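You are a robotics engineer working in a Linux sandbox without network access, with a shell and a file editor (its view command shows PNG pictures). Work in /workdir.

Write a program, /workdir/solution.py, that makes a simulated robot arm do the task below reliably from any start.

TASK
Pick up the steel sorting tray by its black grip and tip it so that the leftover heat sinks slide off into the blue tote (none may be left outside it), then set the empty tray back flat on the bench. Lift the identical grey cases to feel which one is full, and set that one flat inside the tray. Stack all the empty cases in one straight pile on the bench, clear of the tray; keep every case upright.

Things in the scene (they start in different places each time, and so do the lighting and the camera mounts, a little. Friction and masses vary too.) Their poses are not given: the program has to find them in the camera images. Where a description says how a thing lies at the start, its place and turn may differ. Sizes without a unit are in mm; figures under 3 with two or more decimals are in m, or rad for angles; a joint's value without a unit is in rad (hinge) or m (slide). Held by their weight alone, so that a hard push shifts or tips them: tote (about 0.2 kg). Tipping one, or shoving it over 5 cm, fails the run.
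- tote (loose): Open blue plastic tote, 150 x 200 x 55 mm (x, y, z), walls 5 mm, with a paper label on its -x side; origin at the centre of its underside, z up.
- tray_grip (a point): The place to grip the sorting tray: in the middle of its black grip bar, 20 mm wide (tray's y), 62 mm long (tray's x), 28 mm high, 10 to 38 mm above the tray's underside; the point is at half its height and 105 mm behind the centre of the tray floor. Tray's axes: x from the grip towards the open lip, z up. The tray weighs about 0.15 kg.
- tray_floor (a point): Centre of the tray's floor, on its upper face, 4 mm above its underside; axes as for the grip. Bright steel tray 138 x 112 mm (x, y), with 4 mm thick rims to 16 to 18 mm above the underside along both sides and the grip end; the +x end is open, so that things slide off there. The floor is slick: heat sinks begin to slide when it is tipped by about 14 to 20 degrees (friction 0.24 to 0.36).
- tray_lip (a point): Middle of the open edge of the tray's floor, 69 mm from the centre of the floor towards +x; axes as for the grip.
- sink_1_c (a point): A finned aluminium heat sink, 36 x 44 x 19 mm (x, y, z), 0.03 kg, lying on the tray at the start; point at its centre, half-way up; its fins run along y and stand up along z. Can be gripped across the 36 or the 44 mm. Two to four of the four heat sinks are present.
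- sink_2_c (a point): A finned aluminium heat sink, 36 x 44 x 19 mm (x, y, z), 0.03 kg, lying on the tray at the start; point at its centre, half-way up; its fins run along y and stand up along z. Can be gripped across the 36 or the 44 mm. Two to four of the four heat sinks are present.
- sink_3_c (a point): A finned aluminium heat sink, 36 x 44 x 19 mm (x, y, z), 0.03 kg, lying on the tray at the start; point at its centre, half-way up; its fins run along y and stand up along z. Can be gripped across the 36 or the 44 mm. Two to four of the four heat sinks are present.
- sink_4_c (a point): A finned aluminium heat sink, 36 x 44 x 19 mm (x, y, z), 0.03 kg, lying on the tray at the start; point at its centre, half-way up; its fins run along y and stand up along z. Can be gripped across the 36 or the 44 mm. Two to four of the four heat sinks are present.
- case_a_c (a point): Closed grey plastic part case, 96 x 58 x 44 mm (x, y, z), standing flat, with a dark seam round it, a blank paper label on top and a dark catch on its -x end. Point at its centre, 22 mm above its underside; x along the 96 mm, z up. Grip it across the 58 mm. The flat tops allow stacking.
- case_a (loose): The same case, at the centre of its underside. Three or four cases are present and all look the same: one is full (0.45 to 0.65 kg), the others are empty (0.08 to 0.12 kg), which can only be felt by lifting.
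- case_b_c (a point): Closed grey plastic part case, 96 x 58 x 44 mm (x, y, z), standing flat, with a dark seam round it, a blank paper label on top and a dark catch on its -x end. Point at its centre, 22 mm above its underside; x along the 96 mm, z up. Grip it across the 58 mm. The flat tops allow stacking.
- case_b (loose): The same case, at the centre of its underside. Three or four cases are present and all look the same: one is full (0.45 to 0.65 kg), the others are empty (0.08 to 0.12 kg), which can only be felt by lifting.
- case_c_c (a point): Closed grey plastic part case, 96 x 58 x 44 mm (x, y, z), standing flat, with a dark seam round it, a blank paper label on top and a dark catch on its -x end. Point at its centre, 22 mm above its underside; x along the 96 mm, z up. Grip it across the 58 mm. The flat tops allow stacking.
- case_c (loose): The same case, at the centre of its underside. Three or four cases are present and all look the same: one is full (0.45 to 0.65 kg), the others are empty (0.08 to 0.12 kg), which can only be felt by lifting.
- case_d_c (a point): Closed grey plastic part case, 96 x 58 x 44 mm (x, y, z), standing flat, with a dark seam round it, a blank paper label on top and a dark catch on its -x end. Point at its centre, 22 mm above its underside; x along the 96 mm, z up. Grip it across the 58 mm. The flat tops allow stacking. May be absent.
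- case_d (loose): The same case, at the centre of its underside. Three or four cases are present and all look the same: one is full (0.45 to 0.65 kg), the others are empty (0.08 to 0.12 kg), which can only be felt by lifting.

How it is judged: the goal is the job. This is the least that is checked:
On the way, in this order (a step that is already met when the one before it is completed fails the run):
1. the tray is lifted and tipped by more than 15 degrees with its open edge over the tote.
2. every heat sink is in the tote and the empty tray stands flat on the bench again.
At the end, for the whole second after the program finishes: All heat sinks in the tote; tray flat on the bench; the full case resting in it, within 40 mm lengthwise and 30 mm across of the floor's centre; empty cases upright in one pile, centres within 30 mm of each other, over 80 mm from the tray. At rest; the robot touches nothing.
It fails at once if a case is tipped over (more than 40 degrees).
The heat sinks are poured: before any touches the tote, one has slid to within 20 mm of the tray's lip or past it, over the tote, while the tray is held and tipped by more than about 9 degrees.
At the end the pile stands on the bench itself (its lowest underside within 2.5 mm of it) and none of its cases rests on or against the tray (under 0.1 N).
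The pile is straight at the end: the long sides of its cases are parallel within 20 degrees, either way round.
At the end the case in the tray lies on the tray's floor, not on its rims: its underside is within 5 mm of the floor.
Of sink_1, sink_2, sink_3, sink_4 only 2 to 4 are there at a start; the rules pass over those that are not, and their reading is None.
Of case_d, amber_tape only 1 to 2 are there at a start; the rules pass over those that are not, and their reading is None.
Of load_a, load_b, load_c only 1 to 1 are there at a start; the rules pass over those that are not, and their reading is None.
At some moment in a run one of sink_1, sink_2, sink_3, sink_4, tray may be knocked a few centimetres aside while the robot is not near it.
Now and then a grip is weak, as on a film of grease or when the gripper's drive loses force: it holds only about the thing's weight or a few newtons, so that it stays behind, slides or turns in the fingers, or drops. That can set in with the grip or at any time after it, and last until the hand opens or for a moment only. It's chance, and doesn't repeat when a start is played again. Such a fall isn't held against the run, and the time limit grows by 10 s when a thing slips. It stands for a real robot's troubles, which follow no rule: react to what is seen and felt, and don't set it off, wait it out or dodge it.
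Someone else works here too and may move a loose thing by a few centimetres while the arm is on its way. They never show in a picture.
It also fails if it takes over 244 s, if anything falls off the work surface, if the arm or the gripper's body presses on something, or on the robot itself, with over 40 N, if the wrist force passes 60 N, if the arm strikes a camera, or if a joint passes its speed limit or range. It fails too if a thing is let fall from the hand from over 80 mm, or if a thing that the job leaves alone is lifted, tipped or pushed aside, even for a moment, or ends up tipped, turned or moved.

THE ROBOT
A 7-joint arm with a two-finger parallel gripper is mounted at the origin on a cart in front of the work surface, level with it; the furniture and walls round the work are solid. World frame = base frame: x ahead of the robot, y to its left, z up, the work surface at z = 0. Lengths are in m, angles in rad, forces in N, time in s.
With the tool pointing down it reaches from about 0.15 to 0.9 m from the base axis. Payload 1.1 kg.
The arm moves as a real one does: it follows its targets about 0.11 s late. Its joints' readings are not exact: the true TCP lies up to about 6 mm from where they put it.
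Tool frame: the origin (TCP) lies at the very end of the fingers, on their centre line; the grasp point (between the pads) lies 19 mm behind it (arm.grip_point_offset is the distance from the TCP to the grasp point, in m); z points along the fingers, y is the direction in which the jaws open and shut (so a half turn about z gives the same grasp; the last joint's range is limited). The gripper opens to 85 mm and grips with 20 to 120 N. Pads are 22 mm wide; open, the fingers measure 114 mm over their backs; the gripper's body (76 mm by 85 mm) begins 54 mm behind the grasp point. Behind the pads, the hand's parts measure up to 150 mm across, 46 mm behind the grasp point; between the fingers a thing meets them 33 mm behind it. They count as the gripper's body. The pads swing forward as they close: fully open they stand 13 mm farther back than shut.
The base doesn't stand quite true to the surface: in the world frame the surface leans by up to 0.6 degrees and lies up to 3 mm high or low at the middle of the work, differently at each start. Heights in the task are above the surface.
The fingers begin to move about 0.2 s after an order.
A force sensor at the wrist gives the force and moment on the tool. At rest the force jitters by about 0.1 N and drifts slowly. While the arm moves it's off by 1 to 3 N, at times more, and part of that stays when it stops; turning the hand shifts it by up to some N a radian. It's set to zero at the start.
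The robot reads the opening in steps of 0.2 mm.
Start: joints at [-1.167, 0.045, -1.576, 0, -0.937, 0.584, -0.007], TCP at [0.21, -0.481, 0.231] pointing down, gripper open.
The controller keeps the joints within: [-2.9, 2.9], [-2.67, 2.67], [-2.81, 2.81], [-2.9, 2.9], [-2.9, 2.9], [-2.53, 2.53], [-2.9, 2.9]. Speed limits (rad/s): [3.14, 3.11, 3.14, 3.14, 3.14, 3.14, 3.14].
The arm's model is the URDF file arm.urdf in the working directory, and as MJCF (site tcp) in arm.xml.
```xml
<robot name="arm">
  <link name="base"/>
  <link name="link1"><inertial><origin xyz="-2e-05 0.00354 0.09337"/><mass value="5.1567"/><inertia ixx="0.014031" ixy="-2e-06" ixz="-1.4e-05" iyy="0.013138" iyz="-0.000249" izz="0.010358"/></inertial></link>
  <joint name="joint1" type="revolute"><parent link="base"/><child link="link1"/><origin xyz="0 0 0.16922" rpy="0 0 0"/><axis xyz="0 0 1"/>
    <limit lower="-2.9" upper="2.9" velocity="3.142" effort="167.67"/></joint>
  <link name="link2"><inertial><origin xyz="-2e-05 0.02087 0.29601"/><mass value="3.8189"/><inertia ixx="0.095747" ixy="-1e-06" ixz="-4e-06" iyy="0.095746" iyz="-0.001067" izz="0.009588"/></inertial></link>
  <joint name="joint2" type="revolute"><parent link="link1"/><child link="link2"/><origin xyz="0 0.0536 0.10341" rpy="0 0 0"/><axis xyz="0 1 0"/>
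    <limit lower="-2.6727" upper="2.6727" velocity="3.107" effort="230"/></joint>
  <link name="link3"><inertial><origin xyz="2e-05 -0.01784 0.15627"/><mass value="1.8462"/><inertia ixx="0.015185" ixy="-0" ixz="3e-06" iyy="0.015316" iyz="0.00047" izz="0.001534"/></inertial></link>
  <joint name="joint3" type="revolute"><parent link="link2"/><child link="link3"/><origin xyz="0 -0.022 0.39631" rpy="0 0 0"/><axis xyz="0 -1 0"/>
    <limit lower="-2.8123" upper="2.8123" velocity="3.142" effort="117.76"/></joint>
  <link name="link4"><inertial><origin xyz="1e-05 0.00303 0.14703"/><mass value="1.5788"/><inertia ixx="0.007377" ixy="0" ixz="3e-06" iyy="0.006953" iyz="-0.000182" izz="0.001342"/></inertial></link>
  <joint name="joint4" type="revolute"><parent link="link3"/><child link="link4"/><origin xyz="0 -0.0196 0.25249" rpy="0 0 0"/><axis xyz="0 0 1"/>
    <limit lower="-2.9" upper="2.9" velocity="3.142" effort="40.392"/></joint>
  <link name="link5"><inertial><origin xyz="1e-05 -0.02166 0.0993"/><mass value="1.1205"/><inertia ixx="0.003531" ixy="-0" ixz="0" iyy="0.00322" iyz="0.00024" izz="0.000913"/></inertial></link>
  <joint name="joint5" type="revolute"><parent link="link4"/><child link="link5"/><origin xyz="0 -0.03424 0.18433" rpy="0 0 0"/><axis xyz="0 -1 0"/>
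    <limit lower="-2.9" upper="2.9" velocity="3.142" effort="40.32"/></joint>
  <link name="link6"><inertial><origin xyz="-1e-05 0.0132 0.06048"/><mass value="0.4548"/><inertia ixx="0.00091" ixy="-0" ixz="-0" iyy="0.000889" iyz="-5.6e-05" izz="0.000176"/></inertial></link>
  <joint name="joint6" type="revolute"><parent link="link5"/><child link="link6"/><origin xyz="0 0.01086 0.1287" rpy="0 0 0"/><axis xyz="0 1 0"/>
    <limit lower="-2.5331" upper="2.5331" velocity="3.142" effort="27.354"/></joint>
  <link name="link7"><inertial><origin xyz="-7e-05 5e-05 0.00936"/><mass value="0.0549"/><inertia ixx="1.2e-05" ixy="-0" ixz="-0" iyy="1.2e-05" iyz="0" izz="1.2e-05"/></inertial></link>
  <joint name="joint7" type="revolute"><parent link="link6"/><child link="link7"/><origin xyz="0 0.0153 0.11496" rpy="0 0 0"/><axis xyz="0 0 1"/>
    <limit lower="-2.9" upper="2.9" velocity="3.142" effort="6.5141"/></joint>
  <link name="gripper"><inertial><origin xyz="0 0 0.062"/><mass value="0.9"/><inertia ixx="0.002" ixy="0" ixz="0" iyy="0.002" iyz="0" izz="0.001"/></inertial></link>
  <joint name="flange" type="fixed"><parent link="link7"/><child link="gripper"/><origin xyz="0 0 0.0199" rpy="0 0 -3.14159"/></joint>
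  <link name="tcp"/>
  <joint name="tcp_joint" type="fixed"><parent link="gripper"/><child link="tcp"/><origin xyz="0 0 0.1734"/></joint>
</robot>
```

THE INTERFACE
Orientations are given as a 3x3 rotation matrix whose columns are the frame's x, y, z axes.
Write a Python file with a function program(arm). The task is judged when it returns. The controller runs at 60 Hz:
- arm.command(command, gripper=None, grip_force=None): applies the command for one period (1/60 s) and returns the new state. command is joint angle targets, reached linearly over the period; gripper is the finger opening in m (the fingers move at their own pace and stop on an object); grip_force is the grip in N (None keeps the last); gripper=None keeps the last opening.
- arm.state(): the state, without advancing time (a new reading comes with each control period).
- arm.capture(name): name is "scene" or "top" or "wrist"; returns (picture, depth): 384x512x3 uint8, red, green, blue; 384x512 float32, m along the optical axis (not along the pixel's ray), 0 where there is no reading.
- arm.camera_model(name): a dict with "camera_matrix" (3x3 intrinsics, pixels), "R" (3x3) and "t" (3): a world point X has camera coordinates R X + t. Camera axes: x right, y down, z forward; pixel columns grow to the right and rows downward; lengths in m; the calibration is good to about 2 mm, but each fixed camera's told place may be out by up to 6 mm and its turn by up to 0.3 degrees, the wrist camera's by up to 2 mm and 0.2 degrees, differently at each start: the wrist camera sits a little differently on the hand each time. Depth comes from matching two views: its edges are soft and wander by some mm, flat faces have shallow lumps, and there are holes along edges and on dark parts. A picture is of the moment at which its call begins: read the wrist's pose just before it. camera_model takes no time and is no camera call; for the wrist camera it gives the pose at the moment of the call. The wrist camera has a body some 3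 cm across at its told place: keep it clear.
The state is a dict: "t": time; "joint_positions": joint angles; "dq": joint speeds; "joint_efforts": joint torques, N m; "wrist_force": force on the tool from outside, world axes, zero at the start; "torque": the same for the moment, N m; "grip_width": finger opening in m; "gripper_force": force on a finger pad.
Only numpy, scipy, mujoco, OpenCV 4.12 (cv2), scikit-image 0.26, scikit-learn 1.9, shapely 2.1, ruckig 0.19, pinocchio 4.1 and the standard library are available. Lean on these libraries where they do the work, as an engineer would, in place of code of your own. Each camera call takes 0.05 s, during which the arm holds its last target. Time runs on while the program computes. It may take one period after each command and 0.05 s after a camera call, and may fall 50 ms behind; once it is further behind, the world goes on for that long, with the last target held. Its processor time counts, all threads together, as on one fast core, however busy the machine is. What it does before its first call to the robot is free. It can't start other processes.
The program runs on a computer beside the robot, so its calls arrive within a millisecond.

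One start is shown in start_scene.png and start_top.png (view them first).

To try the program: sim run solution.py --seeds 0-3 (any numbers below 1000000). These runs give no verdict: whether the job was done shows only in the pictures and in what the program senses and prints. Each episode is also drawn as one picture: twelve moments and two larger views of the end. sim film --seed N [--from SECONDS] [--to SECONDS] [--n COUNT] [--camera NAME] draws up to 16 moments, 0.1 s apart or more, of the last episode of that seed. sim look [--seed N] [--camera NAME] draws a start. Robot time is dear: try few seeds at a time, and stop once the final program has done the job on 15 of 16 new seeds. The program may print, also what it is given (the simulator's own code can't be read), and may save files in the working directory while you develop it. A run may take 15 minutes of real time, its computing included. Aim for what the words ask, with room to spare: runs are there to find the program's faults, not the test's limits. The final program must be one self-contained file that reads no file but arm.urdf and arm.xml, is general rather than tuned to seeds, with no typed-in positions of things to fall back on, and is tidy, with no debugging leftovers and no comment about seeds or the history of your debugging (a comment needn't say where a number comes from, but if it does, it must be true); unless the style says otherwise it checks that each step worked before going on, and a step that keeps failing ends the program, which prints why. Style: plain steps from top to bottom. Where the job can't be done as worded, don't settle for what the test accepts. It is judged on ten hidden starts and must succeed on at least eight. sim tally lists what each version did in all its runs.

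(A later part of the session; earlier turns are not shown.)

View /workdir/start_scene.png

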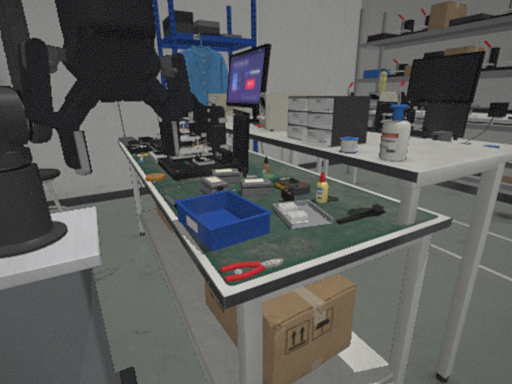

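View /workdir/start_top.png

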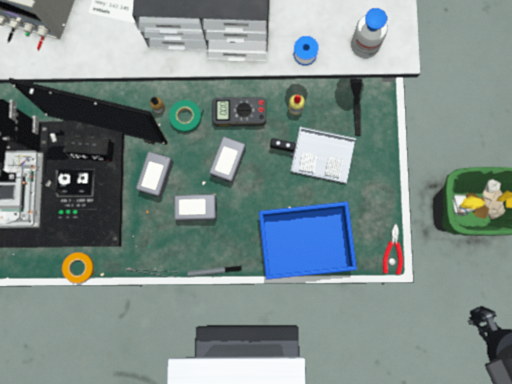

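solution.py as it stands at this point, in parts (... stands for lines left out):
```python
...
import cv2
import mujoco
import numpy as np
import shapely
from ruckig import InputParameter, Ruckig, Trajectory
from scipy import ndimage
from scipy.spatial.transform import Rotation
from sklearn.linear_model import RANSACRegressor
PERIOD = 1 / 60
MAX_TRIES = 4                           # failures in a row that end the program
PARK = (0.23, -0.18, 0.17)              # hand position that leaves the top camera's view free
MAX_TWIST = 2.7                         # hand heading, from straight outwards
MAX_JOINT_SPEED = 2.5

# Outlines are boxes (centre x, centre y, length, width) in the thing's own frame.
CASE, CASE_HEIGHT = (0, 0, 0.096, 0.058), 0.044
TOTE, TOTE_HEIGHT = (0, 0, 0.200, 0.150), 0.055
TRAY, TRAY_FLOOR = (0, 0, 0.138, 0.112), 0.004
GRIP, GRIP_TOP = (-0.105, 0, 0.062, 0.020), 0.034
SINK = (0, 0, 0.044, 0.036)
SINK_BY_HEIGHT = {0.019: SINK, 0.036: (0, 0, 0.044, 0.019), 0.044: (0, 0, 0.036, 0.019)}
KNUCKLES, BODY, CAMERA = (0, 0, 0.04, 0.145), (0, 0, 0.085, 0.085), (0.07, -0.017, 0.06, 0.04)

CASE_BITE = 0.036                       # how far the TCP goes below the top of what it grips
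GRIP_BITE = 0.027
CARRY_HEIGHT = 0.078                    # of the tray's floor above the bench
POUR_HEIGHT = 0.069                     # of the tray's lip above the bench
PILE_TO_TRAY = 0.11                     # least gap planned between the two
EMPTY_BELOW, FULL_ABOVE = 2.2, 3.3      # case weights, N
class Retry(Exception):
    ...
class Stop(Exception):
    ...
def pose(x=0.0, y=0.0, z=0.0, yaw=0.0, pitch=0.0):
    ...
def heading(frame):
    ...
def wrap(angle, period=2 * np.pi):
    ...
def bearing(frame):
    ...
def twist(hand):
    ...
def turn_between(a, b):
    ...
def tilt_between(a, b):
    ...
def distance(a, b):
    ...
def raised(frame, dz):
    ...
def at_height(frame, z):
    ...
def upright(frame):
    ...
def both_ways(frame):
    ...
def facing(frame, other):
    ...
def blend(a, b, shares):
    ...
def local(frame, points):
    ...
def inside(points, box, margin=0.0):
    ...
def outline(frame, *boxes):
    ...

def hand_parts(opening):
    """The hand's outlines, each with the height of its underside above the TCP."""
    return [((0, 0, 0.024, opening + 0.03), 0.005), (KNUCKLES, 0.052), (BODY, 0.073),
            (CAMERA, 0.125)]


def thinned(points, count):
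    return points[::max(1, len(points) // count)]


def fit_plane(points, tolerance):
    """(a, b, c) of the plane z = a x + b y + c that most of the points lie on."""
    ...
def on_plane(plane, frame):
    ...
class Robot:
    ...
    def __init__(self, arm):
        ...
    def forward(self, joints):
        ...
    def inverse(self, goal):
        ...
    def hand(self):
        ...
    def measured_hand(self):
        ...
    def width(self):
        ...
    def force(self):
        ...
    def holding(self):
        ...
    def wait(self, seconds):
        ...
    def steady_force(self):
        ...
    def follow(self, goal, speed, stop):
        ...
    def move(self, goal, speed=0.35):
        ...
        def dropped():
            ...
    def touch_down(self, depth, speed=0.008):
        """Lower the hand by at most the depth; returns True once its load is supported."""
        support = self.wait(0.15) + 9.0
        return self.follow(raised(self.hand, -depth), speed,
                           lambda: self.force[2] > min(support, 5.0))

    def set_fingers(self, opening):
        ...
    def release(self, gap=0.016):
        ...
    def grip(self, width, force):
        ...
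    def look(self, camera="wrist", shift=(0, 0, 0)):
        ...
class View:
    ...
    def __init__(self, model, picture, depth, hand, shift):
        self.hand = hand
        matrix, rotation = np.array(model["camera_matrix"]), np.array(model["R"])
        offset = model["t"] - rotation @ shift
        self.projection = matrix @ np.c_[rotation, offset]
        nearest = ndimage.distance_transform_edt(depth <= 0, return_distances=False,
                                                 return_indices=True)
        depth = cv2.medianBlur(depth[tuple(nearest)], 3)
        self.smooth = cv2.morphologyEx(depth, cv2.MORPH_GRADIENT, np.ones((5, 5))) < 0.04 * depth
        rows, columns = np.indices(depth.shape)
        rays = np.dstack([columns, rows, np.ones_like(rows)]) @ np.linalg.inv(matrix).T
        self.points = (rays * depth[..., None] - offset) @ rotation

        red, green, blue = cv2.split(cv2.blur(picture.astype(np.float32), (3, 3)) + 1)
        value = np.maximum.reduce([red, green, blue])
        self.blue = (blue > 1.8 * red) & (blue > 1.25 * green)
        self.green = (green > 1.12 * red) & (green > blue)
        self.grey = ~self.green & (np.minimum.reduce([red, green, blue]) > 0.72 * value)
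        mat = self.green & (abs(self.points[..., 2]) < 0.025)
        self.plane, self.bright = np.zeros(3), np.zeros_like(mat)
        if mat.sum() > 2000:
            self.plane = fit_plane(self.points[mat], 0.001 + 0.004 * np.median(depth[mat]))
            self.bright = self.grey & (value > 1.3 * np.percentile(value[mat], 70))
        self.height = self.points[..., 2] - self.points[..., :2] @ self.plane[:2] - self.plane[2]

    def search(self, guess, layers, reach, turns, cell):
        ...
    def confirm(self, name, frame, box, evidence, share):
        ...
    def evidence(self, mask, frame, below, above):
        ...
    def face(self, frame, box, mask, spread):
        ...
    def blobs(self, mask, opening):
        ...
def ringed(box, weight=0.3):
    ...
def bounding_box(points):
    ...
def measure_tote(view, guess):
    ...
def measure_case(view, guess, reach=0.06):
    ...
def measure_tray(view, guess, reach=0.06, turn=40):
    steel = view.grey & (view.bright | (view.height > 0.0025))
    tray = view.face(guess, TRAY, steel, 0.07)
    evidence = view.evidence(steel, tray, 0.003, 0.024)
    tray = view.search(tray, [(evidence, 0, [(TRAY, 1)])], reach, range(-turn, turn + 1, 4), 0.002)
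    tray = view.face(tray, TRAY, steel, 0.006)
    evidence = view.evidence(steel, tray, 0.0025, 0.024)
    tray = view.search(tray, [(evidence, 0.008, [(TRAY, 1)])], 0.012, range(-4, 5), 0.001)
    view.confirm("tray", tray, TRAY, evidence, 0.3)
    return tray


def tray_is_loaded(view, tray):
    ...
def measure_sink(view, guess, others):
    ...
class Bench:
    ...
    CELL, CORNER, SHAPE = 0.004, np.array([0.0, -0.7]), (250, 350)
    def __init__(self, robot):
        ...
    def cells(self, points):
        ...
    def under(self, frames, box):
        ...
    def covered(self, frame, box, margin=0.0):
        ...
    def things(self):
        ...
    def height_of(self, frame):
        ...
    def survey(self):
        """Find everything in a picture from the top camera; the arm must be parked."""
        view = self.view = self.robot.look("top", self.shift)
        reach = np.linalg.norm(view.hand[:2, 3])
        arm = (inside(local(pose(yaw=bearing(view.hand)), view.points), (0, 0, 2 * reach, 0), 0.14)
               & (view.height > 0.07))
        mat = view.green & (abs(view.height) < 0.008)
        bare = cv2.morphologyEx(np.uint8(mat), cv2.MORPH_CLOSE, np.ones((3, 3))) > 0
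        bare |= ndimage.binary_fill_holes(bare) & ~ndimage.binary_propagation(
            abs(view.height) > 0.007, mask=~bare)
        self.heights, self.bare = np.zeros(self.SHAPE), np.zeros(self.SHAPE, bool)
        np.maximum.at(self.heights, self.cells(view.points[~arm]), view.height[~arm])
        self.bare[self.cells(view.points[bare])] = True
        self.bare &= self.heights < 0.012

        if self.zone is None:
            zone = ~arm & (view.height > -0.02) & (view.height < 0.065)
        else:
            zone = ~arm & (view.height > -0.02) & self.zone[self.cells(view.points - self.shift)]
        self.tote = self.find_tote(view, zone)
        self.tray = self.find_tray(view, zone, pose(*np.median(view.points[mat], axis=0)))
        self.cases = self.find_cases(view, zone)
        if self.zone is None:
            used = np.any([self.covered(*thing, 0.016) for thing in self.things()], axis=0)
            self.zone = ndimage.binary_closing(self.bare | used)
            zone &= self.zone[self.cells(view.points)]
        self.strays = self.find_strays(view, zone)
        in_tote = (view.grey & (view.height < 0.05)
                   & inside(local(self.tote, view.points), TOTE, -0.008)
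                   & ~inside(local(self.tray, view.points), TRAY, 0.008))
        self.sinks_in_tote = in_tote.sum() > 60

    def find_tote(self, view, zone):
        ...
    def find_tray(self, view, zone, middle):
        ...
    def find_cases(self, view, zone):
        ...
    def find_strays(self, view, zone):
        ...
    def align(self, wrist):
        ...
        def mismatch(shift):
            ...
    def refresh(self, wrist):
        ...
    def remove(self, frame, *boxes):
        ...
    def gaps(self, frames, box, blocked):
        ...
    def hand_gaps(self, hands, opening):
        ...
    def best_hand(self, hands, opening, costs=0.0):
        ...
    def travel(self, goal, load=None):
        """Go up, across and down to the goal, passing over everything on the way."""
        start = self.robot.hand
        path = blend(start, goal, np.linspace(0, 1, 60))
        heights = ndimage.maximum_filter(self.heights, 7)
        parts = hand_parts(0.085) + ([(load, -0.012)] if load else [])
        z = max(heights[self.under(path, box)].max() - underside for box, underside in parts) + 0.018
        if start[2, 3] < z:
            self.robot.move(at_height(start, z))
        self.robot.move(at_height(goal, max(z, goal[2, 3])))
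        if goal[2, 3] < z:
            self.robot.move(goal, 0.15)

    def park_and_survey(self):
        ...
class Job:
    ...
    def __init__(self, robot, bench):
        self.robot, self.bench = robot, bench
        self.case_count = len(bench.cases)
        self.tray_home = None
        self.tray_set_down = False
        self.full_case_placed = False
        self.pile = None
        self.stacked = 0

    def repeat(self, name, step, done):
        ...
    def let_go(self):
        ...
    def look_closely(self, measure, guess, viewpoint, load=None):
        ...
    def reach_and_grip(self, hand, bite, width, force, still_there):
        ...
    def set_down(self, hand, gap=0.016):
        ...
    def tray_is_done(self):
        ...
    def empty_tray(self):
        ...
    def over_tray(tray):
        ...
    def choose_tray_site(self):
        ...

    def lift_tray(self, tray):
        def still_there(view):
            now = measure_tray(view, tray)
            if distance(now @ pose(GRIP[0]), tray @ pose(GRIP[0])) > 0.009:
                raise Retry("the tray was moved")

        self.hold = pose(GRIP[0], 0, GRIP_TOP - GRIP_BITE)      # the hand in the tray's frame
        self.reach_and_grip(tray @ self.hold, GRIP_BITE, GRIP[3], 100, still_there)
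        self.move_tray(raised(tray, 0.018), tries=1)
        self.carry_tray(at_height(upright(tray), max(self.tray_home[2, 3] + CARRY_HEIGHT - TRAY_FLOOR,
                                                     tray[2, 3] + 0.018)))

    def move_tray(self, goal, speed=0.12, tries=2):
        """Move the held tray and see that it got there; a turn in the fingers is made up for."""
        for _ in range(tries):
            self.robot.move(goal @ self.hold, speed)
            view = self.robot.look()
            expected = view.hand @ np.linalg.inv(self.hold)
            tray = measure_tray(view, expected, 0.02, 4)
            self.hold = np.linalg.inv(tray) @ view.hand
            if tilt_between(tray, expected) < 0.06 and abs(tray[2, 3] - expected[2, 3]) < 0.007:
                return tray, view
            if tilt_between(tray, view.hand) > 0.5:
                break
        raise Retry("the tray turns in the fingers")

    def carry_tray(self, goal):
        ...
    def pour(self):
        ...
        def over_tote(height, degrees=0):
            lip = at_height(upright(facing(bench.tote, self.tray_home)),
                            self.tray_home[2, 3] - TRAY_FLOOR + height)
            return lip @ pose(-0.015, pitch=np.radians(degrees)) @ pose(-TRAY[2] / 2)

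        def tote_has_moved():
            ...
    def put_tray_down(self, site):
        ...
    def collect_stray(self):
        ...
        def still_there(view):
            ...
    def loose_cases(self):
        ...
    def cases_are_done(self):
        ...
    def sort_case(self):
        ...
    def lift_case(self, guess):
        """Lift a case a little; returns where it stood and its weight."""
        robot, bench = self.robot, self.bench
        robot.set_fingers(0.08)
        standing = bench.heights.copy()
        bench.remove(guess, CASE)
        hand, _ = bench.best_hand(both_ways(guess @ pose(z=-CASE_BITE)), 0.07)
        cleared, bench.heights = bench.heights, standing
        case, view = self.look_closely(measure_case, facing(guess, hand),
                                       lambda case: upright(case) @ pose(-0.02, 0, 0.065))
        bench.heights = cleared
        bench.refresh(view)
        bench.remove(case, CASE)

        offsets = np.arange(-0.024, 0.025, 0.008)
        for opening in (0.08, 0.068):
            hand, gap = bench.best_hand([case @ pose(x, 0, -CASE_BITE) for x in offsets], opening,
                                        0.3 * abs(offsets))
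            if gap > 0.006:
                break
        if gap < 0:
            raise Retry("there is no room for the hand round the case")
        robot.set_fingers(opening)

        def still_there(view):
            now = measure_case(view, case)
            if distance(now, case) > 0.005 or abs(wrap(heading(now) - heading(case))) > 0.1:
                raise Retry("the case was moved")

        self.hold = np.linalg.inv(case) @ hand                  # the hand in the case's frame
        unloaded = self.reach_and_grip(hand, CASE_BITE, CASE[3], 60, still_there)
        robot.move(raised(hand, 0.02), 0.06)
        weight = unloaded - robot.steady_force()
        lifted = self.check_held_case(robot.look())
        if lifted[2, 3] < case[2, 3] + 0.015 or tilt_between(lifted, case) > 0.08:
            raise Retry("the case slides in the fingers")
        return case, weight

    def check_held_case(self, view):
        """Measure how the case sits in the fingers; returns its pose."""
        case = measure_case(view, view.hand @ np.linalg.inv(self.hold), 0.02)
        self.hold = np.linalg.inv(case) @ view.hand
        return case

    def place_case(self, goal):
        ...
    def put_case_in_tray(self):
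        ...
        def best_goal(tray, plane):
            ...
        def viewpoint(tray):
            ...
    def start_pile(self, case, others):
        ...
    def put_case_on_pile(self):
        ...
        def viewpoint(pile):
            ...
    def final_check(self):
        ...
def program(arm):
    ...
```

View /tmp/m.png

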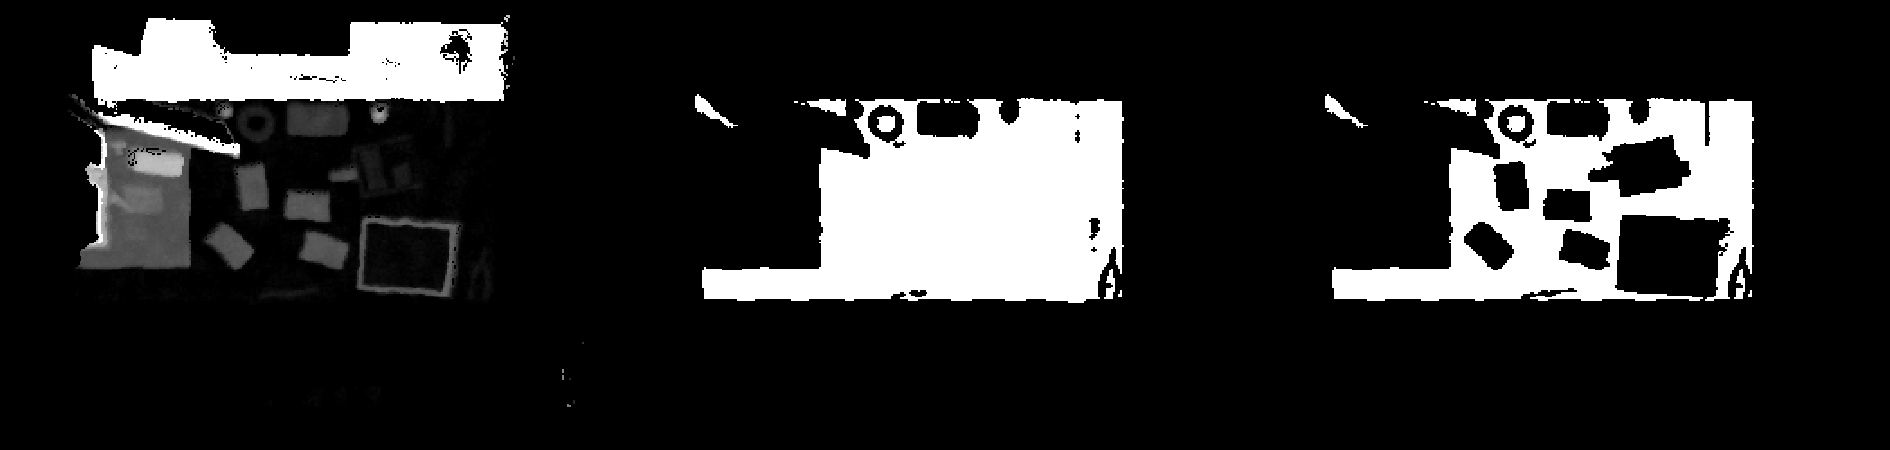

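```bash
cd /workdir; cat > dev/ed.py <<'E'
def edit(*pairs):
    s=open('/workdir/solution.py').read()
    for a,b in pairs:
        assert s.count(a)==1,(s.count(a),a)
        s=s.replace(a,b)
    open('/workdir/solution.py','w').write(s)
E
cd dev; python3 - <<'E'
from ed import edit
edit(
("TRAY, TRAY_FLOOR = (0, 0, 0.138, 0.112), 0.004","TRAY, TRAY_FLOOR, TRAY_LIP = (-0.002, 0, 0.142, 0.112), 0.004, 0.069"),
("pose(-TRAY[2] / 2)","pose(-TRAY_LIP)"),
("""    tray = view.search(tray, [(evidence, 0.008, [(TRAY, 1)])], 0.012, range(-4, 5), 0.001)
""","""    grip = view.evidence(~view.blue, tray @ pose(z=GRIP_TOP), 0.006, 0.006)
    tray = view.search(tray, [(evidence, 0.008, [(TRAY, 1)]), (grip, GRIP_TOP, [(GRIP, 2)])],
                       0.012, range(-5, 6), 0.001)
"""),
("""        self.plane, self.bright = np.zeros(3), np.zeros_like(mat)
""","""        self.plane, mat_value = np.zeros(3), np.median(value)
"""),
("""            self.bright = self.grey & (value > 1.3 * np.percentile(value[mat], 70))
""","""            mat_value = np.percentile(value[mat], 70)
        self.bright = self.grey & (value > 1.3 * mat_value)
        self.dull = self.grey & ~self.bright & (value > 0.8 * mat_value)      # like the worn mat
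"""),
("""        bare = cv2.morphologyEx(np.uint8(mat), cv2.MORPH_CLOSE, np.ones((3, 3))) > 0
        bare |= ndimage.binary_fill_holes(bare) & ~ndimage.binary_propagation(
            abs(view.height) > 0.007, mask=~bare)
""","""        bare = ndimage.binary_propagation(mat, mask=view.dull & (abs(view.height) < 0.006))
        bare = ndimage.binary_closing(bare, iterations=2)
"""),
("""        z = max(heights[self.under(path, box)].max() - underside for box, underside in parts) + 0.018
""","""        z = max(heights[self.under(path, box)].max() - underside for box, underside in parts) + 0.018
        if load:
            z = max(z, start[2, 3])
"""),
("""        support = self.wait(0.15) + 9.0
        return self.follow(raised(self.hand, -depth), speed,
                           lambda: self.force[2] > min(support, 5.0))
""","""        hanging = min(self.wait(0.2), 3.0)
        return (self.follow(raised(self.hand, -depth), speed, lambda: self.force[2] > hanging + 7)
                or self.steady_force() > hanging + 0.6)
"""),
("""def thinned(""",'''def hold_on(thing, hand):
    """The hand's pose in a held thing's frame; the jaws keep the thing centred and square."""
    seat = np.linalg.inv(hand) @ thing
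    return np.linalg.inv(pose(seat[0, 3], 0, seat[2, 3], pitch=np.arctan2(seat[0, 2], seat[2, 2])))


def thinned('''),
("self.hold = np.linalg.inv(tray) @ view.hand","self.hold = hold_on(tray, view.hand)"),
("self.hold = np.linalg.inv(case) @ view.hand","self.hold = hold_on(case, view.hand)"),
("        self.tray_home = None\n","        self.hold = None                # the hand's pose in the frame of what it holds\n        self.tray_home = None\n"),
("      # the hand in the tray's frame",""),("                  # the hand in the case's frame",""),
)
E
cd ..; OMP_NUM_THREADS=1 python3 dev/off.py | head -17; cat > dev/go.sh <<'E'
cd /workdir; cat solution.py dev/rec.py > dev/run.py; sim run dev/run.py --seeds $1
E
sh dev/go.sh 0-1
```

```text
0.3528032619999999
tray (630.0 -160.0 -1.0 y-78.0 t0.0) tote (427.4 -201.2 52.3 y85.0 t0.4) cases (442.9 -21.1 39.9 y75.0 t0.0) (582.2 138.8 38.5 y5.7 t0.0) (539.1 17.4 41.1 y86.2 t0.0) (452.5 185.7 40.5 y44.5 t0.0) strays False
2 (631.0 -164.9 -0.3 y-78.0 t1.1) (609.2 -62.2 0.3 y-78.0 t1.1) True 0.092874613
3 (630.8 -164.0 -0.2 y-78.0 t1.0) (609.0 -61.2 0.3 y-78.0 t1.0) True 0.074761898
4 (632.4 -166.7 -0.1 y-78.0 t1.0) (610.6 -64.0 0.2 y-78.0 t1.0) True 0.060264677000000155
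[ 0.006 -0.006  0.   ] 0.11479798799999985
5 (-100.9 -0.4 5.9 y1.0 t1.0) True 0.07769769999999987 [-0.018  -0.0007  0.0093]
6 (-101.9 -1.3 6.0 y1.0 t0.6) True 0.07631334699999992 [-0.0181 -0.0007  0.0094]
7 (-101.9 -1.3 6.0 y1.0 t0.6) True 0.08280952499999983 [-0.018  -0.0009  0.0092]
10 (-101.9 -1.3 6.0 y1.0 t0.6) True 0.07529468800000005 [-0.0178 -0.0013  0.0081]
11 (-102.0 -0.7 6.0 y1.0 t0.6) True 0.07577224800000004 [-0.0157  0.0002  0.0071]
12 (-101.2 -1.4 6.2 y0.0 t1.1) False 0.06883371199999999 [-0.0134  0.0015  0.0062]
13 (-101.7 -0.6 6.2 y-1.0 t1.3) False 0.07094026400000031 [-0.0107  0.0025  0.0053]
14 (-101.2 -2.0 6.3 y-0.0 t1.1) False 0.0716115949999998 [-0.0094  0.0027  0.0049]
15 (-100.7 -1.3 6.1 y-1.0 t1.3) False 0.07111189500000004 [-0.014   0.0011  0.0064]
16 (-101.2 -2.0 6.2 y-0.0 t1.2) False 0.06565916999999999 [-0.0178 -0.0013  0.0081]
17 (545.1 11.4 41.1 y86.2 t0.0) (541.2 12.7 41.1 y85.2 t1.0)
seed 0: ran (24.12 s, 1.31 s of it while the program computed)
  peaks (forces smoothed over 0.04 s; joint_speed as a share of its limit): {'wrist_N': 1.2, 'joint_speed': 0.29}
  printed:
    emptying the tray: the tray is not where it was expected
    emptying the tray: the tray is not where it was expected
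    emptying the tray: the tray is not where it was expected
    emptying the tray: the tray is not where it was expected
    stopped: emptying the tray failed 4 times in a row: the tray is not where it was expected
    dev/log_76068.pkl
seed 1: stopped at 109.71 s: the program stopped with an error, or used up its computing time (109.71 s, 1.68 s of it while the program computed)
  peaks (forces smoothed over 0.04 s; joint_speed as a share of its limit): {'wrist_N': 26.59, 'joint_speed': 0.62}; upsets: ['sink_4 knocked at 35.9 s']
  printed:
    Traceback (most recent call last):
      File "/workdir/dev/run.py", line 1093, in program
        pickle.dump(log, open(name, 'wb')); print(name)
        ~~~~~~~~~~~^^^^^^^^^^^^^^^^^^^^^^^
    OSError: [Errno 27] File too large
    the empty tray is back on the bench, leaning 9.1 degrees
    the case weighs 5.8 N
    the case weighs 1.1 N
    the case weighs 1.0 N
    the case weighs 1.1 N
    done: 3 empty cases are stacked 184 mm from the tray
seed 0 drawn, picture: /workdir/pics/film_4_0.png
seed 1 drawn, picture: /workdir/pics/film_4_1.png
2 run
```

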